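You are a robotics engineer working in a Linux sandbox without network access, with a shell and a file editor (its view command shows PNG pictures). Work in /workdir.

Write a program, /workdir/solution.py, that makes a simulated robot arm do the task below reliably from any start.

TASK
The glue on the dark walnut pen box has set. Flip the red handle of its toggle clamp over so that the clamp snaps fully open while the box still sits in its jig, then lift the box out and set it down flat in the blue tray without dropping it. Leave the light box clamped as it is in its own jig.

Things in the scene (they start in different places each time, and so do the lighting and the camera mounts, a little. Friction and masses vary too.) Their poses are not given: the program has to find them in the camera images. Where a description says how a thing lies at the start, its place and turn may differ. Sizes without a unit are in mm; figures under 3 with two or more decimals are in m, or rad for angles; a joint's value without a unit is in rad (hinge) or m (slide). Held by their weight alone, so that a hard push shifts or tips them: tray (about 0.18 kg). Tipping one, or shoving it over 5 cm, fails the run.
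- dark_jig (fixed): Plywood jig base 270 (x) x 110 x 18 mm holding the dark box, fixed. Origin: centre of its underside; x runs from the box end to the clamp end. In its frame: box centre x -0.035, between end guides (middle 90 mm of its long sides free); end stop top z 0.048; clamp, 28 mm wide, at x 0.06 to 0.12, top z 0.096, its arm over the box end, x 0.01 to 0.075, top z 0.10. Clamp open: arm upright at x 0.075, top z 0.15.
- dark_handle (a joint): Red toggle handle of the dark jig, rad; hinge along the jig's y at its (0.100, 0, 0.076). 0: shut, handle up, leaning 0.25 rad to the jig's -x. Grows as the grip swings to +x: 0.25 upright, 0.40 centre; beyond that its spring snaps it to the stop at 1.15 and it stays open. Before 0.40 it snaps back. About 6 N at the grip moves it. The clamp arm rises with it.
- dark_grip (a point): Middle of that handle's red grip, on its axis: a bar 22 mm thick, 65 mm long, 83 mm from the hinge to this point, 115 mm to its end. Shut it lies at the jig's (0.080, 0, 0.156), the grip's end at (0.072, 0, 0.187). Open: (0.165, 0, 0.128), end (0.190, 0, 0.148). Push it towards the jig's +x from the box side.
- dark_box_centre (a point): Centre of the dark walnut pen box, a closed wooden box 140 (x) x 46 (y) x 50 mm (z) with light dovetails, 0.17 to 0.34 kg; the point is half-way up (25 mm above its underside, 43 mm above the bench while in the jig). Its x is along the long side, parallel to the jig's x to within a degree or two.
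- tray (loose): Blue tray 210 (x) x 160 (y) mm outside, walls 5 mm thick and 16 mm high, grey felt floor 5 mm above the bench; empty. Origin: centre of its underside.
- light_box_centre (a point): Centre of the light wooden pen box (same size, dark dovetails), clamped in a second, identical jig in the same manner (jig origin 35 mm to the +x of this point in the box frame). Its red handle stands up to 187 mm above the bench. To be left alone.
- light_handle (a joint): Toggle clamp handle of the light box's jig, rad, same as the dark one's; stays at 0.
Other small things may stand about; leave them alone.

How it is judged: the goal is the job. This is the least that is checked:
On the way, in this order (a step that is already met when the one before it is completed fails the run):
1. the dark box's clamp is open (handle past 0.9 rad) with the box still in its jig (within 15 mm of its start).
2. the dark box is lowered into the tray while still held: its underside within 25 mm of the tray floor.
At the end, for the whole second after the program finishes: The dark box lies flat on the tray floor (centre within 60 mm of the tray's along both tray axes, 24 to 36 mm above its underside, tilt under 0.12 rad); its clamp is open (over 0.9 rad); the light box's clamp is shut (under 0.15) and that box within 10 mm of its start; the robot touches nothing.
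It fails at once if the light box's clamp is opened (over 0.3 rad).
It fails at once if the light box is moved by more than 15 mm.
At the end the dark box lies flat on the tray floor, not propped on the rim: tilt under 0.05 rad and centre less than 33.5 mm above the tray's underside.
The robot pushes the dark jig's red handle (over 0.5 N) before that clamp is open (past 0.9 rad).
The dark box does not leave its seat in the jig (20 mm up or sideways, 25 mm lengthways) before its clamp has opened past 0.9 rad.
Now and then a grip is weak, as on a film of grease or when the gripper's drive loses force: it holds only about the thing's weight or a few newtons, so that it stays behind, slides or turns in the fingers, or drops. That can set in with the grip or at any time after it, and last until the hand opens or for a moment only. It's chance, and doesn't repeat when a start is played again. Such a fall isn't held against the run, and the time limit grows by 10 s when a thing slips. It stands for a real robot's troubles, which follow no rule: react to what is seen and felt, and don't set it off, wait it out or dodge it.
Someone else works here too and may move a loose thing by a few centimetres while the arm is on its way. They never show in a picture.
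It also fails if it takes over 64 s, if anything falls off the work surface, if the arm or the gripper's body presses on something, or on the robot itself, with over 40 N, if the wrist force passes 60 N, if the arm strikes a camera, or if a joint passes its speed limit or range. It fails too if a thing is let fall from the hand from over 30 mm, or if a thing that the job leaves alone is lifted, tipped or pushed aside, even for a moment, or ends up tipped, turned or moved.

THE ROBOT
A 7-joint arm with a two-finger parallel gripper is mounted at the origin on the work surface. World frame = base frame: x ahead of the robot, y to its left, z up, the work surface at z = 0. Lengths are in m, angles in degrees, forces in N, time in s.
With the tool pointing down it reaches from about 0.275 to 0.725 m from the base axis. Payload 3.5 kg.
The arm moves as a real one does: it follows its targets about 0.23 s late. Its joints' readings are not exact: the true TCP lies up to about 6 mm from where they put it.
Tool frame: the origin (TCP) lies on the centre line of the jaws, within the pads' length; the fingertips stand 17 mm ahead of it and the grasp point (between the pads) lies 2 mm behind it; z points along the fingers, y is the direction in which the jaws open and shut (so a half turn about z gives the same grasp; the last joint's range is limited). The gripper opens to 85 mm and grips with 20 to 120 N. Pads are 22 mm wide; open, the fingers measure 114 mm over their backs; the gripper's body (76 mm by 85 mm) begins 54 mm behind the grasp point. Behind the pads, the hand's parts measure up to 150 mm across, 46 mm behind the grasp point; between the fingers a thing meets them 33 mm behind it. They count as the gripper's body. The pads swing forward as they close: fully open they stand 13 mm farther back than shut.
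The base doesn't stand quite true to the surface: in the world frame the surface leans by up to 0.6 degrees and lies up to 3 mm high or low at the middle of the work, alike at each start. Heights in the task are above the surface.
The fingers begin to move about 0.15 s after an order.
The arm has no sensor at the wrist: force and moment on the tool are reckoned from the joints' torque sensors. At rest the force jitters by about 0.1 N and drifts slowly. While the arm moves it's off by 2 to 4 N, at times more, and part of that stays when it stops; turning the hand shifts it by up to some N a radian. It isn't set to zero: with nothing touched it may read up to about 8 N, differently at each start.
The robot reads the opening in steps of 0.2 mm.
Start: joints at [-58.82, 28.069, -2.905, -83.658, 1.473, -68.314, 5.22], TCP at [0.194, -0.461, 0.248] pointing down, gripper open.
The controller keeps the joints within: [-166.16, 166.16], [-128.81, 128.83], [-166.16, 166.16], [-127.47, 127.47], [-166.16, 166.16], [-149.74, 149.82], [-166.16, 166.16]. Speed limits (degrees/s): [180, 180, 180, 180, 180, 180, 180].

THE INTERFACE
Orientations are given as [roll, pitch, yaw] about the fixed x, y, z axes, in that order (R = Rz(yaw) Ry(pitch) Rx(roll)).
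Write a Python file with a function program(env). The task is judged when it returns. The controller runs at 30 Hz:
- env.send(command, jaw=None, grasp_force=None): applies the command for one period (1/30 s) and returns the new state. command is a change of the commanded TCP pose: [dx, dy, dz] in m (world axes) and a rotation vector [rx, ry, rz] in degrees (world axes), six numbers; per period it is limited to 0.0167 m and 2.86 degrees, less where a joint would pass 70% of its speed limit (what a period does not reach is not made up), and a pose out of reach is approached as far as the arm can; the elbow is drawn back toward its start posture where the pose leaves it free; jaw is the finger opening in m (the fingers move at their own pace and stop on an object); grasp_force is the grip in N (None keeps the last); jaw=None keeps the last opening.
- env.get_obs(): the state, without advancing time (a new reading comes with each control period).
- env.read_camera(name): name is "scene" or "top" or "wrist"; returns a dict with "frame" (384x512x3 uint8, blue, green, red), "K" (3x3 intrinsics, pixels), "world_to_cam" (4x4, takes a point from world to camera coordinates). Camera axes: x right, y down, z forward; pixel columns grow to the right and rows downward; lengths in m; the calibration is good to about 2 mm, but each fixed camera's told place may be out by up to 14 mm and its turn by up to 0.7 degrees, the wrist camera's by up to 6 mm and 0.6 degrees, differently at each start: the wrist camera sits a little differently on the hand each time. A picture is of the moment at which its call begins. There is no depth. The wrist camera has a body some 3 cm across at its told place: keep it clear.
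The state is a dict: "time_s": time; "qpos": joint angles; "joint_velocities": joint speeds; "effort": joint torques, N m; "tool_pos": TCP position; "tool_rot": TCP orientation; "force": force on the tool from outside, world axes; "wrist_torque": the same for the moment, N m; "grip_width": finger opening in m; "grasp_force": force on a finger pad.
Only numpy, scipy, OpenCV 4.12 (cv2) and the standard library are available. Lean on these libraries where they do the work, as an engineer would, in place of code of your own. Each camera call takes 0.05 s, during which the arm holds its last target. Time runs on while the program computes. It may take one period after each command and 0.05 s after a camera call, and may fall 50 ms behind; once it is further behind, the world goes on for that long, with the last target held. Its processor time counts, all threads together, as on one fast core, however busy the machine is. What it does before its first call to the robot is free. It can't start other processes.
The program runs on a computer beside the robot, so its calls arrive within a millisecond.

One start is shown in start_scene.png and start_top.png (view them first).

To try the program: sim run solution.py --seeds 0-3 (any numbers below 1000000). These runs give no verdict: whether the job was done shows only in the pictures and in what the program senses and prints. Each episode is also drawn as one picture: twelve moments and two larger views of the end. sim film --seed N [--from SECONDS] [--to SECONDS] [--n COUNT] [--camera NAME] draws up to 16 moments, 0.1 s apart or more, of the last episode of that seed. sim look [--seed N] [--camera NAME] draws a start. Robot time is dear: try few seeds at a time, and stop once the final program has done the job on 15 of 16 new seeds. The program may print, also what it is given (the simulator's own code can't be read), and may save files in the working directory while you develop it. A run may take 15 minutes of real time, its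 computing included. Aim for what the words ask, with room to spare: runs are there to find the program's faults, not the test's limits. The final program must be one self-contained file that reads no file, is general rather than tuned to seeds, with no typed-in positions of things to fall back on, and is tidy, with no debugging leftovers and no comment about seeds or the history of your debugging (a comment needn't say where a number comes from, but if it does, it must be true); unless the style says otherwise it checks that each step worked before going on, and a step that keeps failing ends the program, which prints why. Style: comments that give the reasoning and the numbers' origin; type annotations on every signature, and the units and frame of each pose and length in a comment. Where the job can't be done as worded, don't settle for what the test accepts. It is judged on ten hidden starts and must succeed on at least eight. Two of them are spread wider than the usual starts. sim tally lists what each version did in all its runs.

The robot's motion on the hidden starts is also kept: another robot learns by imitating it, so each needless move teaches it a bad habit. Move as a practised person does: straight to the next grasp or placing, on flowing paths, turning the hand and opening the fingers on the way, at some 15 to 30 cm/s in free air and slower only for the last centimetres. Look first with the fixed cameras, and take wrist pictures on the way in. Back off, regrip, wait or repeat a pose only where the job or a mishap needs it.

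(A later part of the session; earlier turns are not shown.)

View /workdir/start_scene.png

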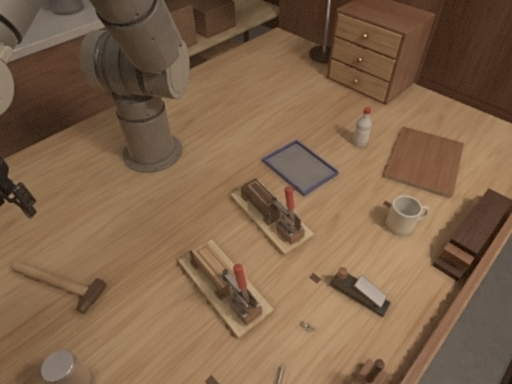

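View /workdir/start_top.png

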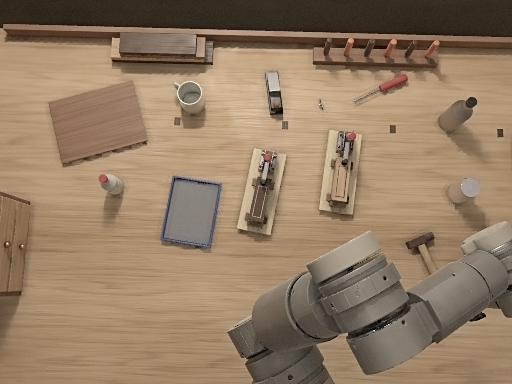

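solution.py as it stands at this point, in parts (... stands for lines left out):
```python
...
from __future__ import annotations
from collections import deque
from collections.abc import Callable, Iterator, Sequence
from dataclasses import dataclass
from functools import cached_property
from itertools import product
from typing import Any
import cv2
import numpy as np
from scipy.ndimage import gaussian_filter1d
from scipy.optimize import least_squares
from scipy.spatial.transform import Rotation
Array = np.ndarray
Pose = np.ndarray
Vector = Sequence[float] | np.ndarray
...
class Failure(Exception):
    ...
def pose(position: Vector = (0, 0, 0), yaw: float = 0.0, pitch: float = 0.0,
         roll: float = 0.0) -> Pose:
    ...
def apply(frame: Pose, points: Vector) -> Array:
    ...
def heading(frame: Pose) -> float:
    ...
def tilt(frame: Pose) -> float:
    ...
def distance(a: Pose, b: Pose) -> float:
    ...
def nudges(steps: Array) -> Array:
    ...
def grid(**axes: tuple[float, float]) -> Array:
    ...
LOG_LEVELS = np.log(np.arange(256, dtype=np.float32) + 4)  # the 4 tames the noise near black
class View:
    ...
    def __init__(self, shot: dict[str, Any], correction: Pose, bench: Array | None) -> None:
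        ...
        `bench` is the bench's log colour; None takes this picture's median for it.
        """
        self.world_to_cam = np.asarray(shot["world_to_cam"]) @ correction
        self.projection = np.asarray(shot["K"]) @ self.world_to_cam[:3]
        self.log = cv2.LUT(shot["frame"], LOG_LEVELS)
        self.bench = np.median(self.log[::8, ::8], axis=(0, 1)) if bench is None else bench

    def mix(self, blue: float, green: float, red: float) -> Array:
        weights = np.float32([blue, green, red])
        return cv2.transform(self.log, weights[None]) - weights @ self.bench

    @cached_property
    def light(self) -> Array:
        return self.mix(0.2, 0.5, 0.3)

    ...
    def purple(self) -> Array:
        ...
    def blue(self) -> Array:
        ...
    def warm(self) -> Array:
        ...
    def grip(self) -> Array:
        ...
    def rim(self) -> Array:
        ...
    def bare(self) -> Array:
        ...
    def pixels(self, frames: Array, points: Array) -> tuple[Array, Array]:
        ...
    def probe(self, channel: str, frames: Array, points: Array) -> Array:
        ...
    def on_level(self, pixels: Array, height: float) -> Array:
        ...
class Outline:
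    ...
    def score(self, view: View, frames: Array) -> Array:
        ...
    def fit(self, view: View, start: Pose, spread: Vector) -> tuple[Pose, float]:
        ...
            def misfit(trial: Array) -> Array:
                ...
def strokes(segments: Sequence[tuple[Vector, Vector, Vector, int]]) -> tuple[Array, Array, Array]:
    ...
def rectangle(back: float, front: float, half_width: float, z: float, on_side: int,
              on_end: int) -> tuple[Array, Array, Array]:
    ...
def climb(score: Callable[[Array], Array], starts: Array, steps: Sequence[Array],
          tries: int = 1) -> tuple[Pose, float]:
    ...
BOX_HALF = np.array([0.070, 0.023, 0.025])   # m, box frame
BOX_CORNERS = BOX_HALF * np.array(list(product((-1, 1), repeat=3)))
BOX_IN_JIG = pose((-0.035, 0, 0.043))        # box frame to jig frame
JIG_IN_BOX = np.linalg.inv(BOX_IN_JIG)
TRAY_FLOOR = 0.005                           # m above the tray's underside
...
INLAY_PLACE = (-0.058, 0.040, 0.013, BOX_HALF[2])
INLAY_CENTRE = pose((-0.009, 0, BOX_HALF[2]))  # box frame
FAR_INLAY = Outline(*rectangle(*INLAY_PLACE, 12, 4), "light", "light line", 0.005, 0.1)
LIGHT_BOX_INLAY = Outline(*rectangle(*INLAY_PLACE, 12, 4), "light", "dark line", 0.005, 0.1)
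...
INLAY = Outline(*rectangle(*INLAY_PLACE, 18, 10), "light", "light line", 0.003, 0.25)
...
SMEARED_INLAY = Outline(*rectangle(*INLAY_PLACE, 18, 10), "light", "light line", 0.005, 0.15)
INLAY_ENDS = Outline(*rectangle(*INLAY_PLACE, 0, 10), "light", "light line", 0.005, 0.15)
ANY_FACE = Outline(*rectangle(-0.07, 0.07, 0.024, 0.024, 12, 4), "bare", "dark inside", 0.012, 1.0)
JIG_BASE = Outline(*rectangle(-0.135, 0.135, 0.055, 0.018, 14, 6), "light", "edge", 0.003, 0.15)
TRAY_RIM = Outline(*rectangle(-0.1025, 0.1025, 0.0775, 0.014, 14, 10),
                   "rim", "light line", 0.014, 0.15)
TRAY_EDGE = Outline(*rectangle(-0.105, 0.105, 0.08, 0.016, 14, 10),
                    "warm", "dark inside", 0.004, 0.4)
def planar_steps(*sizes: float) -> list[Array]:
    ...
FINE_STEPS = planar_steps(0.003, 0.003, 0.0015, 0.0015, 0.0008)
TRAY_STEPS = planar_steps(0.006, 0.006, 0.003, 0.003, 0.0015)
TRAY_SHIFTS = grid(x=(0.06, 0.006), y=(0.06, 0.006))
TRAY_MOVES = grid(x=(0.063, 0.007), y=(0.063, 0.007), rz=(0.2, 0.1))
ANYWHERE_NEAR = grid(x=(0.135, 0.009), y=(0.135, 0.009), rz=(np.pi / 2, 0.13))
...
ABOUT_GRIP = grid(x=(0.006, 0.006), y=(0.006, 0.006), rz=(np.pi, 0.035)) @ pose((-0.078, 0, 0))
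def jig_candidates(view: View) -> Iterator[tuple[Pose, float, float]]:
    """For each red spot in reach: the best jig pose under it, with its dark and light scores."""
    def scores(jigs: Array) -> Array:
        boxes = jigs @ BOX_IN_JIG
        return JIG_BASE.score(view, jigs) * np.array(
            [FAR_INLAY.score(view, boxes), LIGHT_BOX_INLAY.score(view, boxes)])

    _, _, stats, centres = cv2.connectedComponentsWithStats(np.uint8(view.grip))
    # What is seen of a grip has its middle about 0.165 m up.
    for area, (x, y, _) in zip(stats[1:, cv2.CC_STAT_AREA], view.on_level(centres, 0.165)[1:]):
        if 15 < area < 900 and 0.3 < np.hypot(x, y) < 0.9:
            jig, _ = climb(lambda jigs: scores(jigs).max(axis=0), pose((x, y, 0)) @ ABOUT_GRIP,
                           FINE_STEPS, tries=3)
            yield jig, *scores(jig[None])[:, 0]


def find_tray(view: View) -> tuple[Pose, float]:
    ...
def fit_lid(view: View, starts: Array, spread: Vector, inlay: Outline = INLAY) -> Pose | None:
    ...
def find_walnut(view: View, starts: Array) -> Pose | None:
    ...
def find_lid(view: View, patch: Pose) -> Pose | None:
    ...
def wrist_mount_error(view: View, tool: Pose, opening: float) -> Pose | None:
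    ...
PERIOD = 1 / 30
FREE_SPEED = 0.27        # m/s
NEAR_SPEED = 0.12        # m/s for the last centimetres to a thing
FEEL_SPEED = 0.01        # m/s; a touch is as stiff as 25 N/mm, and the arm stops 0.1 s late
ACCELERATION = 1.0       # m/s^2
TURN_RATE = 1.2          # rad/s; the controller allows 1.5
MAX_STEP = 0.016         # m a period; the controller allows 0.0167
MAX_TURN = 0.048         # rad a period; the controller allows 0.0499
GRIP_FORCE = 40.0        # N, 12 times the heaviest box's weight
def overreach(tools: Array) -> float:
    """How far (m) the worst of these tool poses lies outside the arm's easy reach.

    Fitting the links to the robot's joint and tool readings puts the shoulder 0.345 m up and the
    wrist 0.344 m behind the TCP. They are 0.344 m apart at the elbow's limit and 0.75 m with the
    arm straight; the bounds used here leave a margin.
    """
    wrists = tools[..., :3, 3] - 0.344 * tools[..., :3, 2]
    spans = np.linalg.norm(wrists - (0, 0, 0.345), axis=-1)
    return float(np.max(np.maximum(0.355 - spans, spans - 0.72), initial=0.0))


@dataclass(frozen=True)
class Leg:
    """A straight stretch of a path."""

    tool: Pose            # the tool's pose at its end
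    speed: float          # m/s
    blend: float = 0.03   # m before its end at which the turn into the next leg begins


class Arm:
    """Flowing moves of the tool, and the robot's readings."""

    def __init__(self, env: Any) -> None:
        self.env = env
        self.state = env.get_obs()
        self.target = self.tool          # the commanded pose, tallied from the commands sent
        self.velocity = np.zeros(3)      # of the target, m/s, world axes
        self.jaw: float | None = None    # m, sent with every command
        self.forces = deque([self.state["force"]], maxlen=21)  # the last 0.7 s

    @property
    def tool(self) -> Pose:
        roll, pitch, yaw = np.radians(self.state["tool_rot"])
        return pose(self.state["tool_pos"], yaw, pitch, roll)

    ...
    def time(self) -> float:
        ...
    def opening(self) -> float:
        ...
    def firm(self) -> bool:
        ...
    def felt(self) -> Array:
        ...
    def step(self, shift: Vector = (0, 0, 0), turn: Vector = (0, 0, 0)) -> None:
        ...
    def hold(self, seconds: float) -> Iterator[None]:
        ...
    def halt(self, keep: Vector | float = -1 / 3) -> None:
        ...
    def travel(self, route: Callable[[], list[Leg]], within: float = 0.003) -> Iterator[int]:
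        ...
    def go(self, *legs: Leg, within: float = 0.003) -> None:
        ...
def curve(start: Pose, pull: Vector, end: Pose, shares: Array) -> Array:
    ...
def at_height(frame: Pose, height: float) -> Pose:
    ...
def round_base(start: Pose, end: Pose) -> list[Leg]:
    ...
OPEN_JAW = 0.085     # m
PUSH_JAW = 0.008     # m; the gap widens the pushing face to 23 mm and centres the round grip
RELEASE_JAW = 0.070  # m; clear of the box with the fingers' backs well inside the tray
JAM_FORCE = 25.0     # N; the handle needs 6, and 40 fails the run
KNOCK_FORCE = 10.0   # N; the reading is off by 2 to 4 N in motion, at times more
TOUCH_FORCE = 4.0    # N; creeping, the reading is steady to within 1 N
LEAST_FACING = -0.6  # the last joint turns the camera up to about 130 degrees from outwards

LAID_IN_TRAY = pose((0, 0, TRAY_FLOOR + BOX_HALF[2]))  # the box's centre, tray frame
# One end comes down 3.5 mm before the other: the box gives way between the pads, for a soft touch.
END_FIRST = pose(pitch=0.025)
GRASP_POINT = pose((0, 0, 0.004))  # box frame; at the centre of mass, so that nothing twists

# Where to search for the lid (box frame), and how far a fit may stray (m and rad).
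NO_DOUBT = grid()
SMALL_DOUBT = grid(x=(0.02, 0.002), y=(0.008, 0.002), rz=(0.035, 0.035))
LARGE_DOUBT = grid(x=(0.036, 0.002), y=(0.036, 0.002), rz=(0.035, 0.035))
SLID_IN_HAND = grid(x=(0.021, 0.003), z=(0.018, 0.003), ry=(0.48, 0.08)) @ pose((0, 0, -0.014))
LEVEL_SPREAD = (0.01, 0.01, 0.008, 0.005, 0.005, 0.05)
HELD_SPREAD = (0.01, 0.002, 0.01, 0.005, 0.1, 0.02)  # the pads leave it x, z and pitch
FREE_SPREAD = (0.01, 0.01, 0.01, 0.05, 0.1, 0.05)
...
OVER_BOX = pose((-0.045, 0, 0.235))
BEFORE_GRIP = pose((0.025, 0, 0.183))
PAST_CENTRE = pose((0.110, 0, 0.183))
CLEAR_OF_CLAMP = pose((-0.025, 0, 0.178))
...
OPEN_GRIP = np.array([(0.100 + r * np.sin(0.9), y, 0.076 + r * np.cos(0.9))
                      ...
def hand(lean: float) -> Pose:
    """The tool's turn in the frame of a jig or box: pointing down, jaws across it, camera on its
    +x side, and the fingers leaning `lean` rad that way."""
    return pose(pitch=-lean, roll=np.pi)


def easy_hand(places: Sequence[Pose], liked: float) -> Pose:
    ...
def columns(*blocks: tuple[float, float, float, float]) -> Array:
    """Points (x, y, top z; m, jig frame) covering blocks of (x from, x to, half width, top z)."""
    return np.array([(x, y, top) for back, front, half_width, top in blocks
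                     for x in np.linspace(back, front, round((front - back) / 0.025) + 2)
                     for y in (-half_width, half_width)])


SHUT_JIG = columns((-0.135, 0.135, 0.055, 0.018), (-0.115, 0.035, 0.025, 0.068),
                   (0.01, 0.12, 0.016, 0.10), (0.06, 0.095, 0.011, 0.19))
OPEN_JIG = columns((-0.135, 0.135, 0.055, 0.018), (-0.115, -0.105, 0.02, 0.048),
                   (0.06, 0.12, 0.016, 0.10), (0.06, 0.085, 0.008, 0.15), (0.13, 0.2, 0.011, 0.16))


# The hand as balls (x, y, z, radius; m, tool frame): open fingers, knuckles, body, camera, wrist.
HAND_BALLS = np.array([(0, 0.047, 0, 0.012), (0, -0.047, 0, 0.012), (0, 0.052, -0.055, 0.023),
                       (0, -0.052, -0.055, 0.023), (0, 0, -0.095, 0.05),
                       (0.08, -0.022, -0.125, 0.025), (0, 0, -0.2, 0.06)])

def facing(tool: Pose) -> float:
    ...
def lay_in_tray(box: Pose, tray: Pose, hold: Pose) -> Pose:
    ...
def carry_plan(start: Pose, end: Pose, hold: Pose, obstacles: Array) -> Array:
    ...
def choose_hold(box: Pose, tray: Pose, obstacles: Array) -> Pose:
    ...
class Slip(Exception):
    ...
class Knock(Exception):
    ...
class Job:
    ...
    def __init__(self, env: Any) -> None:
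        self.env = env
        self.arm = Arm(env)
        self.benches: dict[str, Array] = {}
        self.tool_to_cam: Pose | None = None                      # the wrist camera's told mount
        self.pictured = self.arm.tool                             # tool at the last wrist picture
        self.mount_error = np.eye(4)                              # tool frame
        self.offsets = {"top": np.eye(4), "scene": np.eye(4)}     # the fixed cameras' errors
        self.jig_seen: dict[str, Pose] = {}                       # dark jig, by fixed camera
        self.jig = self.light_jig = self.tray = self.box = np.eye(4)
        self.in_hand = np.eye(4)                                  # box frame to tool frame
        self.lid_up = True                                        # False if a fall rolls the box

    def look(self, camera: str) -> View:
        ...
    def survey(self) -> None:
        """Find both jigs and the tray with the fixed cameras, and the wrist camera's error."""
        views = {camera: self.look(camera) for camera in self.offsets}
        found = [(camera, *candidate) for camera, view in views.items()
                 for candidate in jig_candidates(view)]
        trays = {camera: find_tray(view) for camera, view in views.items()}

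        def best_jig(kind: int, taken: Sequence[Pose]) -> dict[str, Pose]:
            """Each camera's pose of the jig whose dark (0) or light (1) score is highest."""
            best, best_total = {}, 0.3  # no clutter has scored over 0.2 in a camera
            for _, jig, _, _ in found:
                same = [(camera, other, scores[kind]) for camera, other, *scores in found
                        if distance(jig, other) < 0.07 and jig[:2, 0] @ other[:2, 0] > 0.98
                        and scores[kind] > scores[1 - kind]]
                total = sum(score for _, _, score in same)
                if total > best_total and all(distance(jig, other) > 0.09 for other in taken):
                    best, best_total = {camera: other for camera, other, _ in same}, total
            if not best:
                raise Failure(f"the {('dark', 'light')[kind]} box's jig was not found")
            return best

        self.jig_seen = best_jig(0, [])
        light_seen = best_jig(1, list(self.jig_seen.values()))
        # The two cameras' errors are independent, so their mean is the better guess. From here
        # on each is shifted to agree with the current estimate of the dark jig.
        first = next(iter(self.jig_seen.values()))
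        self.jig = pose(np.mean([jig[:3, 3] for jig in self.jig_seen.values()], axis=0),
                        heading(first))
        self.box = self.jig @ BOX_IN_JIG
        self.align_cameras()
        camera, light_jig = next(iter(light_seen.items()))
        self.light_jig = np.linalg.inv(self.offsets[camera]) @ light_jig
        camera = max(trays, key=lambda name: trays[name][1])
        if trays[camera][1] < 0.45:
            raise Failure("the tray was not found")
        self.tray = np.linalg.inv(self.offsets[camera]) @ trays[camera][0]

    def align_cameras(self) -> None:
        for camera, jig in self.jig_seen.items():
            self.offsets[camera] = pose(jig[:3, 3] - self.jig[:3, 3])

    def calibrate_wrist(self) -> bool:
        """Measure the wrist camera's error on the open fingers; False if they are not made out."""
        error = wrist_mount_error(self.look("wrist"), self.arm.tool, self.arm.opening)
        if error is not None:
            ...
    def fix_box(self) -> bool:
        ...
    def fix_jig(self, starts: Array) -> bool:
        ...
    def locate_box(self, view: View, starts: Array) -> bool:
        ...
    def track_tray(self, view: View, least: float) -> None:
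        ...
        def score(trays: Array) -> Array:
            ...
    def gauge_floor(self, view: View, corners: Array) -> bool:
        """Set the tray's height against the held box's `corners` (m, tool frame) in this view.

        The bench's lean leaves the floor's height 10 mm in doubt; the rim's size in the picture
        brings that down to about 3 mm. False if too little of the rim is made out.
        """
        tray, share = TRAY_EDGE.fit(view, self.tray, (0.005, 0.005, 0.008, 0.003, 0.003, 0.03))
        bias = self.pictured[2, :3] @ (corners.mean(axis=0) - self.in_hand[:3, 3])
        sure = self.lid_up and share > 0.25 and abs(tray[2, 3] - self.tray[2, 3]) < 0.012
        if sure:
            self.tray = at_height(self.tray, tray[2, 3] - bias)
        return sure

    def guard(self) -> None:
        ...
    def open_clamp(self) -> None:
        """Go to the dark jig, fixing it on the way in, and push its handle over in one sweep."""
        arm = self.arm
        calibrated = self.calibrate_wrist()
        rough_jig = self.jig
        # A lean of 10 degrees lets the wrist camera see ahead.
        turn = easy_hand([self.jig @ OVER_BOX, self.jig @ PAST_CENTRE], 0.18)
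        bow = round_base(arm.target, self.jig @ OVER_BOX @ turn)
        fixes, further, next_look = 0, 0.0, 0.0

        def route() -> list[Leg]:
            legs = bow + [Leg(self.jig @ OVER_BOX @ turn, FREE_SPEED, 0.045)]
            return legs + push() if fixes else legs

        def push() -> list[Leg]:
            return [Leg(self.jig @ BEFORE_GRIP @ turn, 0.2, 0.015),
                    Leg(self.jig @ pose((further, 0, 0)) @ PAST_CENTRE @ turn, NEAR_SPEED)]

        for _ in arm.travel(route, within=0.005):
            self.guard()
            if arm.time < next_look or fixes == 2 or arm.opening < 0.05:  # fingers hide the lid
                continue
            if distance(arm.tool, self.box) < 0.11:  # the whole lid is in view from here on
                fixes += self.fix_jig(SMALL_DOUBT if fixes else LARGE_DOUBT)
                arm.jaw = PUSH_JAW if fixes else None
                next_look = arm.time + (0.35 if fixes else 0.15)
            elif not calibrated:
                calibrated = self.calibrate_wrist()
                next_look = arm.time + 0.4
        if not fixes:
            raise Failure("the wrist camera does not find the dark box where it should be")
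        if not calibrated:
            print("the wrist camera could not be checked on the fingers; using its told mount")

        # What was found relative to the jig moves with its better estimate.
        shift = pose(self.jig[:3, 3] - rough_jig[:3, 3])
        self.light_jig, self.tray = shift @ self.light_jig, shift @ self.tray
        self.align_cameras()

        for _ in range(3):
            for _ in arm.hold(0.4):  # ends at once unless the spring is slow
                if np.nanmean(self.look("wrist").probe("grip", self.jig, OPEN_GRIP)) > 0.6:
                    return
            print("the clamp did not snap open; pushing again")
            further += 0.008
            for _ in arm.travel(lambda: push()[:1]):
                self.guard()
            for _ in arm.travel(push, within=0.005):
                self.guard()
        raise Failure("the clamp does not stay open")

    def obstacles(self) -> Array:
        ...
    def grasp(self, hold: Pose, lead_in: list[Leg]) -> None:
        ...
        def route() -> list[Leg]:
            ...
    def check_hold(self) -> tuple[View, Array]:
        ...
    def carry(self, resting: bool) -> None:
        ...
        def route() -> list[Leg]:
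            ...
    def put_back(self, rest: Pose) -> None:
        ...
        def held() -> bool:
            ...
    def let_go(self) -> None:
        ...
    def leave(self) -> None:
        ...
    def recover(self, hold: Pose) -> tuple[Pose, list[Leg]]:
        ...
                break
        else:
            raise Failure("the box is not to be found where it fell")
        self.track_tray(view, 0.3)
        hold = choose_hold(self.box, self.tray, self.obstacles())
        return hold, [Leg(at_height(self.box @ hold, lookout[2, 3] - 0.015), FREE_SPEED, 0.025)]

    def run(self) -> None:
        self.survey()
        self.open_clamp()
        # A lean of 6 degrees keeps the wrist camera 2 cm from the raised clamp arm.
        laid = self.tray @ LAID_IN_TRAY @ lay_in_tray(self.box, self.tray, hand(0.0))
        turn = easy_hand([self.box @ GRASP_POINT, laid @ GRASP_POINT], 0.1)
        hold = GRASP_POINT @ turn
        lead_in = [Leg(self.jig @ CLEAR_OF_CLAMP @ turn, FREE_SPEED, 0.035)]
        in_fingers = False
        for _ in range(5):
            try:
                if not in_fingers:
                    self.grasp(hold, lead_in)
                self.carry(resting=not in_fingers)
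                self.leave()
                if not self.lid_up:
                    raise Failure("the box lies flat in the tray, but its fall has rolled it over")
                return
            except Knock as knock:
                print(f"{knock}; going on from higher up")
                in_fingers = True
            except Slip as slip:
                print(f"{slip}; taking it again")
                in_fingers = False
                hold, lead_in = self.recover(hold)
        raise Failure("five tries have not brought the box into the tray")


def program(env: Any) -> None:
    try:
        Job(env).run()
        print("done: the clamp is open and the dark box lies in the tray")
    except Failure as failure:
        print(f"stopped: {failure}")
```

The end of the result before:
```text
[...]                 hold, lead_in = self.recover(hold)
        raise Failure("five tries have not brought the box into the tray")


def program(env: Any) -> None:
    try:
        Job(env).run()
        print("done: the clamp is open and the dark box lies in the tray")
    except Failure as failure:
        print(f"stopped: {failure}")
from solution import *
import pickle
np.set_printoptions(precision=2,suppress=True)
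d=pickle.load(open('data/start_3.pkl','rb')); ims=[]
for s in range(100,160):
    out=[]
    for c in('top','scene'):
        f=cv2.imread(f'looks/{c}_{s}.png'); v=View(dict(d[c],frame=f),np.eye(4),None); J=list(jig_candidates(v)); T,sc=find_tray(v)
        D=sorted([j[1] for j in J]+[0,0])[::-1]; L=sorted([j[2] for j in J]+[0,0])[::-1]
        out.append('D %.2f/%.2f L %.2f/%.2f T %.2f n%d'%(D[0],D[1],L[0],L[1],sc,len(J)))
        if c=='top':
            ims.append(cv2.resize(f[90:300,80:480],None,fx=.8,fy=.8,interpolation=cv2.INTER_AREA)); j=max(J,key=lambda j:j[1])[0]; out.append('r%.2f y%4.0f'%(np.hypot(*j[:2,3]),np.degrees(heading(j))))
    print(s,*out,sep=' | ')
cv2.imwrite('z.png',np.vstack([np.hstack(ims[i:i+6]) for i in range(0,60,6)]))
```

```bash
cd /workdir && cat > t18.py <<'E'
from solution import *
import pickle
d=pickle.load(open('data/start_3.pkl','rb')); rows=[]
for s in (151,144,136,113):
    r=[]
    for c in('top','scene'):
        f=cv2.imread(f'looks/{c}_{s}.png'); v=View(dict(d[c],frame=f),np.eye(4),None)
        g=f.copy(); g[v.grip>0]=(0,255,0)
        r+= [f,g]
        _,_,st,ce=cv2.connectedComponentsWithStats(np.uint8(v.grip))
        print(s,c,[(int(a),tuple(np.round(x).astype(int).tolist())) for a,x in zip(st[1:,4],ce[1:]) if a>3])
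    rows.append(np.hstack(r))
cv2.imwrite('z.png',np.vstack(rows))
E
OPENBLAS_NUM_THREADS=1 python3 t18.py
```

View /workdir/z.png

```text
151 top [(20, (346, 54)), (36, (388, 56)), (38, (428, 58)), (215, (395, 107)), (10, (296, 155)), (11, (176, 178)), (5, (480, 321))]
151 scene [(5, (130, 10)), (61, (363, 90)), (98, (334, 135)), (134, (272, 220))]
144 top [(4, (334, 56)), (233, (371, 85)), (12, (206, 152)), (19, (286, 152)), (4, (285, 157)), (53, (103, 204))]
144 scene [(4, (99, 21)), (5, (411, 45)), (16, (406, 52)), (10, (18, 80)), (4, (140, 97)), (43, (348, 109)), (134, (330, 174)), (6, (18, 199)), (5, (1, 203)), (4, (6, 202)), (13, (7, 207)), (16, (18, 214)), (178, (271, 224)), (4, (257, 230))]
136 top [(96, (382, 41)), (7, (374, 34)), (50, (340, 41)), (61, (423, 41)), (4, (281, 66)), (270, (391, 88)), (53, (284, 125)), (4, (278, 124)), (7, (280, 130)), (67, (363, 151)), (61, (119, 212)), (8, (288, 314)), (4, (293, 322))]
136 scene [(16, (270, 1)), (4, (140, 11)), (5, (137, 15)), (4, (106, 21)), (5, (113, 22)), (5, (119, 22)), (5, (267, 26)), (5, (470, 43)), (5, (474, 43)), (4, (478, 46)), (5, (430, 51)), (45, (329, 108)), (5, (6, 195)), (121, (295, 231)), (202, (197, 274))]
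113 top [(18, (1, 5)), (6, (6, 0)), (5, (90, 0)), (5, (147, 0)), (8, (500, 1)), (92, (388, 51)), (114, (429, 52)), (95, (346, 53)), (253, (386, 94)), (55, (326, 161)), (44, (172, 180)), (10, (176, 184)), (55, (118, 223))]
113 scene [(5, (435, 1)), (4, (450, 1)), (34, (454, 4)), (4, (434, 6)), (4, (437, 8)), (5, (448, 9)), (57, (449, 15)), (5, (450, 22)), (431, (431, 50)), (8, (444, 30)), (4, (428, 36)), (5, (79, 43)), (4, (77, 50)), (5, (56, 51)), (4, (66, 54)), (5, (418, 53)), (94, (69, 65)), (5, (82, 57)), (4, (414, 58)), (5, (57, 70)), (73, (412, 76)), (24, (32, 76)), (13, (39, 74)), (4, (46, 72)), (59, (73, 74)), (10, (61, 76)), (4, (426, 74)), (4, (58, 77)), (25, (22, 82)), (5, (29, 81)), (12, (70, 80)), (43, (424, 83)), (12, (44, 82)), (11, (49, 82)), (7, (410, 81)), (6, (40, 84)), (4, (54, 82)), (4, (62, 84)), (4, (406, 84)), (5, (411, 86)), (11, (90, 89)), (4, (46, 89)), (4, (24, 92)), (5, (142, 92)), (53, (39, 99)), (10, (153, 93)), (21, (17, 100)), (5, (58, 97)), (11, (92, 97)), (18, (26, 99)), (9, (29, 102)), (9, (11, 105)), (52, (339, 107)), (12, (2, 112)), (142, (340, 143)), (8, (9, 138)), (15, (6, 154)), (5, (6, 165)), (4, (10, 170)), (5, (8, 179)), (6, (6, 182)), (9, (31, 188)), (4, (2, 189)), (5, (507, 217)), (215, (237, 240)), (36, (457, 259)), (10, (87, 273)), (18, (439, 274)), (5, (448, 280)), (4, (439, 281)), (4, (451, 282)), (8, (318, 295)), (6, (362, 377))]
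```

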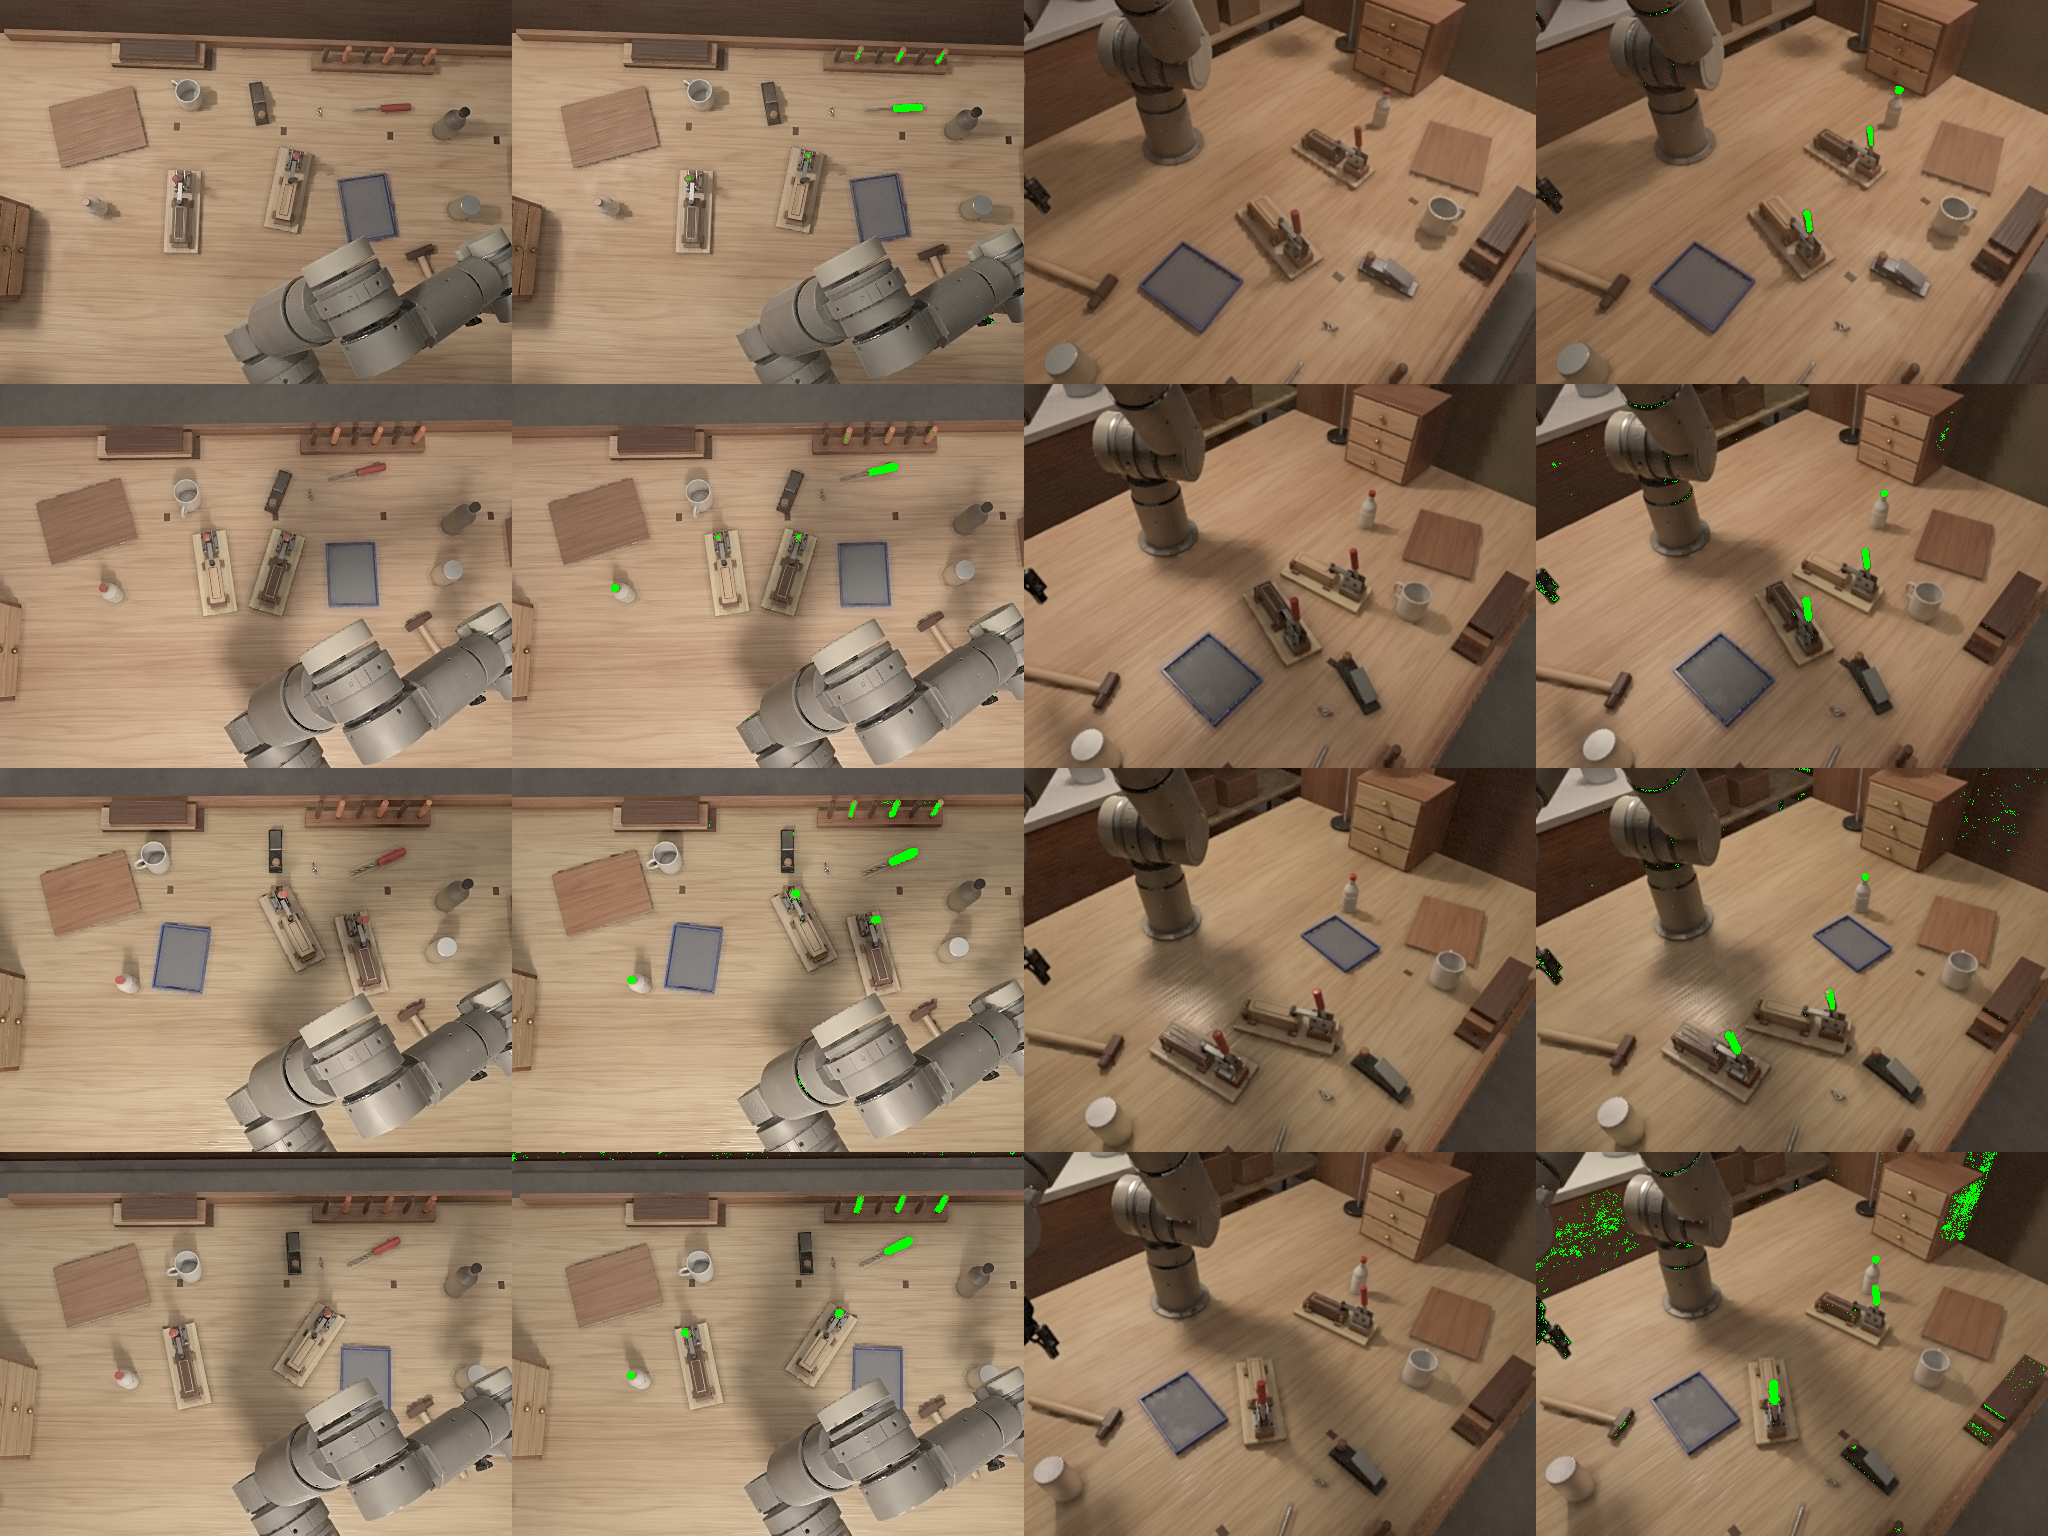

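```bash
cd /workdir && sed -i 's/if 15 < area < 900 and/if 5 < area < 900 and/' solution.py && cat > t19.py <<'E'
from solution import *
import pickle,time
d=pickle.load(open('data/start_3.pkl','rb'))
rows=[]
for s in range(100,160):
    t=time.process_time()
    F=[];T=[]
    for c in('top','scene'):
        f=cv2.imread(f'looks/{c}_{s}.png'); v=View(dict(d[c],frame=f),np.eye(4),None)
        F+=[(c,*j) for j in jig_candidates(v)]; T.append(find_tray(v))
    t=time.process_time()-t
    D=max(F,key=lambda f:f[2]); L=max(F,key=lambda f:f[3])
    near=lambda f,g: distance(f[1],g[1])<0.12
    sc=lambda g,k:[max([f[k] for f in F if f[0]==c and near(f,g) and f[1][:2,0]@g[1][:2,0]>.98]+[0]) for c in('top','scene')]
    cl=[f for f in F if not near(f,D) and not near(f,L)]
    dup=[sum(f[0]==c and near(f,g) for f in F) for g in(D,L) for c in('top','scene')]
    row=sc(D,2)+sc(L,3)+[max([f[2] for f in cl]+[0]),max([f[3] for f in cl]+[0]),max(f[3] for f in F if near(f,D)),max(f[2] for f in F if near(f,L)),T[0][1],T[1][1],distance(T[0][0],T[1][0]),t]
    rows.append(row); print(s,np.round(row,2),dup,len(F))
r=np.array(rows); print(r.min(0).round(2)); print(r.max(0).round(2))
E
OPENBLAS_NUM_THREADS=1 python3 t19.py
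```

```text
100 [0.97 0.38 0.92 0.56 0.01 0.08 0.05 0.01 0.64 0.48 0.09 0.22] [1, 2, 1, 1] 7
101 [0.91 0.45 0.85 0.46 0.07 0.09 0.   0.01 0.88 0.78 0.02 0.21] [1, 1, 1, 1] 10
102 [0.95 0.61 0.91 0.3  0.01 0.06 0.   0.02 0.56 0.56 0.07 0.15] [1, 1, 2, 2] 7
103 [0.93 0.47 0.74 0.7  0.02 0.08 0.12 0.02 0.61 0.5  0.05 0.18] [1, 2, 1, 1] 8
104 [0.95 0.75 0.88 0.72 0.11 0.06 0.   0.02 0.7  0.82 0.04 0.28] [1, 1, 2, 1] 16
105 [0.66 0.69 0.93 0.57 0.09 0.13 0.01 0.   0.89 0.81 0.04 0.22] [1, 1, 2, 1] 10
106 [0.93 0.71 0.88 0.16 0.06 0.13 0.14 0.   0.69 0.9  0.02 0.29] [2, 2, 1, 1] 14
107 [0.99 0.56 0.84 0.5  0.07 0.16 0.   0.   0.83 0.9  0.05 0.32] [1, 1, 1, 1] 16
108 [0.98 0.67 0.88 0.61 0.07 0.16 0.22 0.   0.78 0.95 0.04 0.25] [1, 3, 1, 1] 12
109 [0.97 0.42 0.92 0.67 0.09 0.15 0.2  0.04 0.95 0.94 0.04 0.36] [1, 2, 3, 1] 18
110 [0.97 0.46 0.92 0.61 0.   0.   0.15 0.   0.93 0.89 0.05 0.19] [2, 2, 2, 1] 7
111 [0.98 0.65 0.83 0.71 0.07 0.16 0.   0.   0.76 0.92 0.04 0.28] [1, 1, 2, 1] 12
112 [0.85 0.76 0.94 0.48 0.03 0.1  0.01 0.   0.84 0.93 0.01 0.19] [1, 1, 1, 1] 8
113 [0.97 0.43 0.93 0.56 0.09 0.2  0.09 0.   0.49 0.45 0.03 0.57] [3, 1, 1, 1] 28
114 [0.85 0.65 0.83 0.58 0.03 0.07 0.03 0.02 0.73 0.72 0.05 0.19] [1, 1, 1, 1] 8
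115 [0.93 0.47 0.88 0.04 0.13 0.07 0.01 0.28 0.7  0.73 0.03 0.22] [1, 1, 1, 2] 9
116 [0.85 0.88 0.83 0.01 0.06 0.09 0.03 0.25 0.86 0.74 0.05 0.35] [1, 1, 1, 1] 10
117 [0.61 0.62 0.84 0.48 0.01 0.14 0.   0.   0.83 0.74 0.08 0.34] [1, 1, 1, 1] 8
118 [0.97 0.5  0.73 0.65 0.02 0.13 0.03 0.   0.84 0.79 0.04 0.43] [1, 1, 1, 1] 9
119 [0.82 0.8  0.7  0.54 0.14 0.17 0.23 0.   0.8  0.88 0.03 1.36] [3, 5, 1, 1] 34
120 [0.85 0.74 0.65 0.5  0.03 0.08 0.26 0.   0.77 0.89 0.04 0.39] [2, 1, 1, 1] 9
121 [0.87 0.76 0.91 0.6  0.02 0.08 0.   0.03 0.85 0.88 0.08 0.22] [1, 1, 1, 1] 9
122 [0.88 0.67 0.72 0.76 0.12 0.09 0.   0.   0.65 0.91 0.02 0.19] [1, 1, 1, 1] 9
123 [0.94 0.68 0.88 0.25 0.02 0.12 0.01 0.   0.73 0.79 0.06 0.19] [1, 1, 1, 1] 8
124 [0.92 0.76 0.83 0.02 0.01 0.13 0.   0.22 0.76 0.83 0.03 0.22] [1, 1, 1, 1] 9
125 [0.99 0.34 0.64 0.76 0.1  0.11 0.   0.   0.86 0.84 0.03 0.18] [1, 1, 1, 1] 8
126 [0.89 0.81 0.94 0.3  0.01 0.14 0.   0.08 0.67 0.94 0.03 0.23] [1, 1, 2, 1] 10
127 [0.96 0.54 0.69 0.51 0.01 0.12 0.   0.04 0.83 0.57 0.09 0.16] [1, 1, 1, 1] 7
128 [0.99 0.87 0.92 0.61 0.09 0.17 0.01 0.   0.8  0.81 0.02 0.24] [1, 1, 1, 1] 11
129 [0.95 0.67 0.52 0.52 0.09 0.11 0.   0.02 0.68 0.44 0.08 0.32] [1, 1, 2, 1] 15
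130 [0.89 0.76 0.86 0.38 0.11 0.12 0.   0.   0.62 0.83 0.06 0.24] [1, 1, 1, 1] 9
131 [0.91 0.44 0.84 0.56 0.16 0.11 0.14 0.01 0.75 0.49 0.04 0.43] [2, 2, 1, 1] 16
132 [0.89 0.78 0.27 0.68 0.08 0.19 0.13 0.02 0.62 0.85 0.05 0.35] [3, 2, 2, 1] 18
133 [0.96 0.56 0.75 0.68 0.05 0.11 0.   0.   0.63 0.49 0.07 0.28] [1, 1, 2, 1] 12
134 [0.59 0.67 0.73 0.62 0.02 0.11 0.   0.   0.81 0.47 0.1  0.25] [1, 1, 1, 1] 10
135 [0.97 0.52 0.91 0.   0.07 0.12 0.   0.16 0.87 0.78 0.05 0.24] [1, 1, 1, 1] 9
136 [0.94 0.01 0.91 0.49 0.03 0.14 0.38 0.   0.8  0.49 0.07 0.25] [1, 1, 2, 1] 9
137 [0.91 0.87 0.93 0.58 0.08 0.18 0.   0.   0.56 0.9  0.02 0.25] [1, 1, 2, 1] 10
138 [0.94 0.66 0.85 0.55 0.12 0.1  0.   0.   0.6  0.73 0.05 0.28] [1, 1, 1, 1] 9
139 [0.81 0.73 0.81 0.55 0.01 0.06 0.07 0.   0.73 0.76 0.04 0.2 ] [1, 1, 1, 1] 7
140 [0.34 0.76 0.89 0.29 0.12 0.14 0.   0.02 0.78 0.92 0.06 0.2 ] [1, 1, 1, 2] 8
141 [0.94 0.65 0.84 0.79 0.04 0.14 0.01 0.02 0.86 0.68 0.06 0.24] [1, 1, 2, 1] 10
142 [0.92 0.78 0.87 0.22 0.08 0.16 0.17 0.01 0.89 0.62 0.06 0.48] [1, 3, 1, 1] 24
143 [0.93 0.72 0.87 0.51 0.01 0.07 0.   0.   0.87 0.99 0.01 0.23] [1, 1, 1, 1] 9
144 [1.   0.66 0.9  0.27 0.05 0.09 0.   0.02 0.77 0.71 0.06 0.26] [1, 1, 1, 1] 11
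145 [0.97 0.61 0.81 0.6  0.09 0.15 0.21 0.01 0.68 0.8  0.08 0.26] [1, 2, 1, 1] 11
146 [0.84 0.64 0.69 0.32 0.01 0.09 0.   0.   0.73 0.95 0.02 0.16] [1, 1, 1, 1] 7
147 [0.69 0.77 0.88 0.27 0.1  0.1  0.   0.01 0.73 0.62 0.08 0.23] [1, 1, 1, 1] 10
148 [0.98 0.62 0.83 0.29 0.1  0.18 0.09 0.01 0.72 0.92 0.05 0.23] [1, 1, 1, 2] 10
149 [0.92 0.72 0.81 0.74 0.   0.08 0.   0.   0.83 0.92 0.07 0.17] [1, 1, 1, 1] 7
150 [0.91 0.41 0.85 0.57 0.1  0.08 0.05 0.   0.77 0.9  0.03 0.19] [2, 1, 1, 1] 8
151 [0.96 0.71 0.88 0.56 0.   0.09 0.   0.   0.61 0.94 0.05 0.15] [1, 1, 1, 1] 6
152 [0.9  0.74 0.88 0.18 0.13 0.13 0.   0.01 0.55 0.47 0.07 0.27] [1, 1, 1, 2] 11
153 [0.84 0.76 0.83 0.33 0.11 0.14 0.25 0.01 0.86 0.67 0.09 0.3 ] [1, 2, 1, 1] 12
154 [0.98 0.4  0.92 0.38 0.07 0.   0.08 0.06 0.84 0.83 0.06 0.23] [3, 2, 2, 1] 9
155 [0.89 0.58 0.8  0.   0.07 0.22 0.04 0.   0.71 0.79 0.09 0.29] [1, 2, 1, 0] 12
156 [0.94 0.73 0.92 0.17 0.11 0.15 0.2  0.   0.75 1.   0.02 0.34] [2, 2, 1, 1] 14
157 [0.96 0.32 0.84 0.55 0.15 0.13 0.02 0.   0.76 0.95 0.06 0.2 ] [1, 1, 1, 1] 8
158 [0.92 0.77 0.55 0.7  0.08 0.21 0.33 0.01 0.7  0.75 0.07 0.26] [1, 2, 1, 1] 12
159 [0.89 0.55 0.8  0.48 0.01 0.12 0.   0.   0.83 0.84 0.04 0.23] [1, 1, 1, 1] 9
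[0.34 0.01 0.27 0.   0.   0.   0.   0.   0.49 0.44 0.01 0.15]
[1.   0.88 0.94 0.79 0.16 0.22 0.38 0.28 0.95 1.   0.1  1.36]
```

```bash
cd /workdir && cat > ed.py <<'E'
s=open('solution.py').read()
def rep(a,b):
    global s
    assert s.count(a)==1,(s.count(a),a)
    s=s.replace(a,b)
rep('''    # What is seen of a grip has its middle about 0.165 m up.
''','''    # What is seen of a grip has its middle about 0.165 m up. Under glare the top camera has shown
    # as few as 10 red pixels of one, so small spots count too; the scores weed out the rest.
''')
rep('''"""Find both jigs and the tray with the fixed cameras, and the wrist camera's error."""''','''"""Find both jigs and the tray with the fixed cameras, before the arm moves."""''')
rep('''            best, best_total = {}, 0.3  # no clutter has scored over 0.2 in a camera
            for _, jig, _, _ in found:
                same = [(camera, other, scores[kind]) for camera, other, *scores in found
                        if distance(jig, other) < 0.07 and jig[:2, 0] @ other[:2, 0] > 0.98
                        and scores[kind] > scores[1 - kind]]
                total = sum(score for _, _, score in same)
                if total > best_total and all(distance(jig, other) > 0.09 for other in taken):
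                    best, best_total = {camera: other for camera, other, _ in same}, total
''','''            # In trial pictures a jig's scores from both cameras added up to 0.8 or more, and
            # clutter reached about 0.2 in one camera.
            likely = sorted(((scores[kind], camera, jig) for camera, jig, *scores in found
                             if scores[kind] > max(scores[1 - kind], 0.2)
                             and all(distance(jig, other) > 0.09 for other in taken)),
                            key=lambda entry: entry[0])
            best, best_total = {}, 0.3
            for _, _, jig in likely:
                # Rising order leaves each camera's best entry in the dictionary.
                same = {camera: (score, other) for score, camera, other in likely
                        if distance(jig, other) < 0.07 and jig[:2, 0] @ other[:2, 0] > 0.98}
                total = sum(score for score, _ in same.values())
                if total > best_total:
                    best = {camera: same[camera][1] for camera in views if camera in same}
                    best_total = total
''')
rep('''        if trays[camera][1] < 0.45:
''','''        if trays[camera][1] < 0.35:  # half hidden by the arm, it has scored 0.49
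''')
rep('''    def align_cameras(self) -> None:
''','''    def align_cameras(self) -> None:
        """Take each fixed camera's error to be its shift (m, world) of the dark jig."""
''')
rep('''    def run(self) -> None:
''','''    def run(self) -> None:
        """The whole job, with up to five tries at the box."""
''')
rep('''def program(env: Any) -> None:
''','''def program(env: Any) -> None:
    """Do the job, and print how it ended."""
''')
rep('''    def mix(self, blue: float, green: float, red: float) -> Array:
''','''    def mix(self, blue: float, green: float, red: float) -> Array:
        """Weighted sum of the log colours, 0 for the bench's colour."""
''')
rep('''    def tool(self) -> Pose:
''','''    def tool(self) -> Pose:
        """The tool's pose as the joints read it (m, world)."""
''')
rep('''(0.13, 0.2, 0.011, 0.16))


# The hand''','''(0.13, 0.2, 0.011, 0.16))

# The hand''')
rep('''    """The tool's turn in the frame of a jig or box: pointing down, jaws across it, camera on its
    +x side, and the fingers leaning `lean` rad that way."""
''','''    """The tool's turn in the frame of a jig or box.

    It points down, with the jaws across the thing, the camera on its +x side, and the fingers
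    leaning `lean` rad that way.
    """
''')
rep('''        self.jig = self.light_jig = self.tray = self.box = np.eye(4)
''','''        self.jig = self.light_jig = np.eye(4)                     # world; set by the survey
        self.tray = self.box = np.eye(4)                          # world; set by the survey
''')
rep('''        bias = self.pictured[2, :3]''','''        # The camera's error moves box and rim alike: take out what it shows on the box (m, up).
        bias = self.pictured[2, :3]''')
rep('''        fixes, further, next_look = 0, 0.0, 0.0
''','''        fixes, further, next_look = 0, 0.0, 0.0  # count; m added to the push; s
''')
rep('''# Where to search for the lid (box frame), and how far a fit may stray (m and rad).
''','''# Where to search for the lid (box frame), and how far a fit may stray (m and rad). In the hand
# the box slides along the pads and pitches about them.
''')
open('solution.py','w').write(s)
E
python3 ed.py && awk 'length>100{print FILENAME": "FNR}' solution.py; python3 - <<'E'
import ast,re
s=open('/workdir/solution.py').read(); t=ast.parse(s)
for n in ast.walk(t):
    if isinstance(n,ast.FunctionDef):
        if n.returns is None or any(a.annotation is None and a.arg!='self' for a in n.args.args): print('annot',n.name)
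        if len(re.findall(r'\b'+n.name+r'\b',s))<2: print('unused',n.name)
for n in t.body:
    if isinstance(n,ast.Assign):
        for x in n.targets:
            if isinstance(x,ast.Name) and len(re.findall(r'\b'+x.id+r'\b',s))<2: print('unused',x.id)
    if isinstance(n,(ast.Import,ast.ImportFrom)):
        for a in n.names:
            k=a.asname or a.name
            if len(re.findall(r'\b'+k+r'\b',s))<2: print('unused import',k)
E
grep -n -i 'seed\|dbg\|debug' solution.py
cat > t20.py <<'E'
from solution import *
import pickle
d=pickle.load(open('data/start_3.pkl','rb'))
class E:
    def __init__(s,k): s.k=k
    def get_obs(s): return dict(tool_rot=[180,0,0],tool_pos=[.2,-.4,.25],force=np.zeros(3))
    def read_camera(s,c): return dict(d[c],frame=cv2.imread(f'looks/{c}_{s.k}.png'))
for k in range(100,160):
    j=Job(E(k))
    try: j.survey(); print(k,list(j.jig_seen),end='; ')
    except Failure as f: print(k,'FAIL',f)
E
OPENBLAS_NUM_THREADS=1 python3 t20.py
```

```text
unused program
unused import annotations
100 ['top']; 101 ['top', 'scene']; 102 ['top']; 103 ['top']; 104 ['top', 'scene']; 105 ['top', 'scene']; 106 ['top', 'scene']; 107 ['top', 'scene']; 108 ['top', 'scene']; 109 ['top', 'scene']; 110 ['top', 'scene']; 111 ['top', 'scene']; 112 ['top', 'scene']; 113 ['top']; 114 ['top', 'scene']; 115 ['top', 'scene']; 116 ['top', 'scene']; 117 ['top', 'scene']; 118 ['top', 'scene']; 119 ['top', 'scene']; 120 ['top', 'scene']; 121 ['top', 'scene']; 122 ['top', 'scene']; 123 ['top', 'scene']; 124 ['top', 'scene']; 125 ['top', 'scene']; 126 ['top', 'scene']; 127 ['top']; 128 ['top', 'scene']; 129 ['top', 'scene']; 130 ['top', 'scene']; 131 ['top', 'scene']; 132 ['top', 'scene']; 133 ['top', 'scene']; 134 ['top', 'scene']; 135 ['top', 'scene']; 136 ['top']; 137 ['top', 'scene']; 138 ['top']; 139 ['top', 'scene']; 140 ['top', 'scene']; 141 ['top', 'scene']; 142 ['top', 'scene']; 143 ['top', 'scene']; 144 ['top']; 145 ['top', 'scene']; 146 ['top', 'scene']; 147 ['top',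 'scene']; 148 ['top', 'scene']; 149 ['top', 'scene']; 150 ['top', 'scene']; 151 ['top', 'scene']; 152 ['top', 'scene']; 153 ['top', 'scene']; 154 ['top']; 155 ['top']; 156 ['top', 'scene']; 157 ['top', 'scene']; 158 ['top', 'scene']; 159 ['top'];
```

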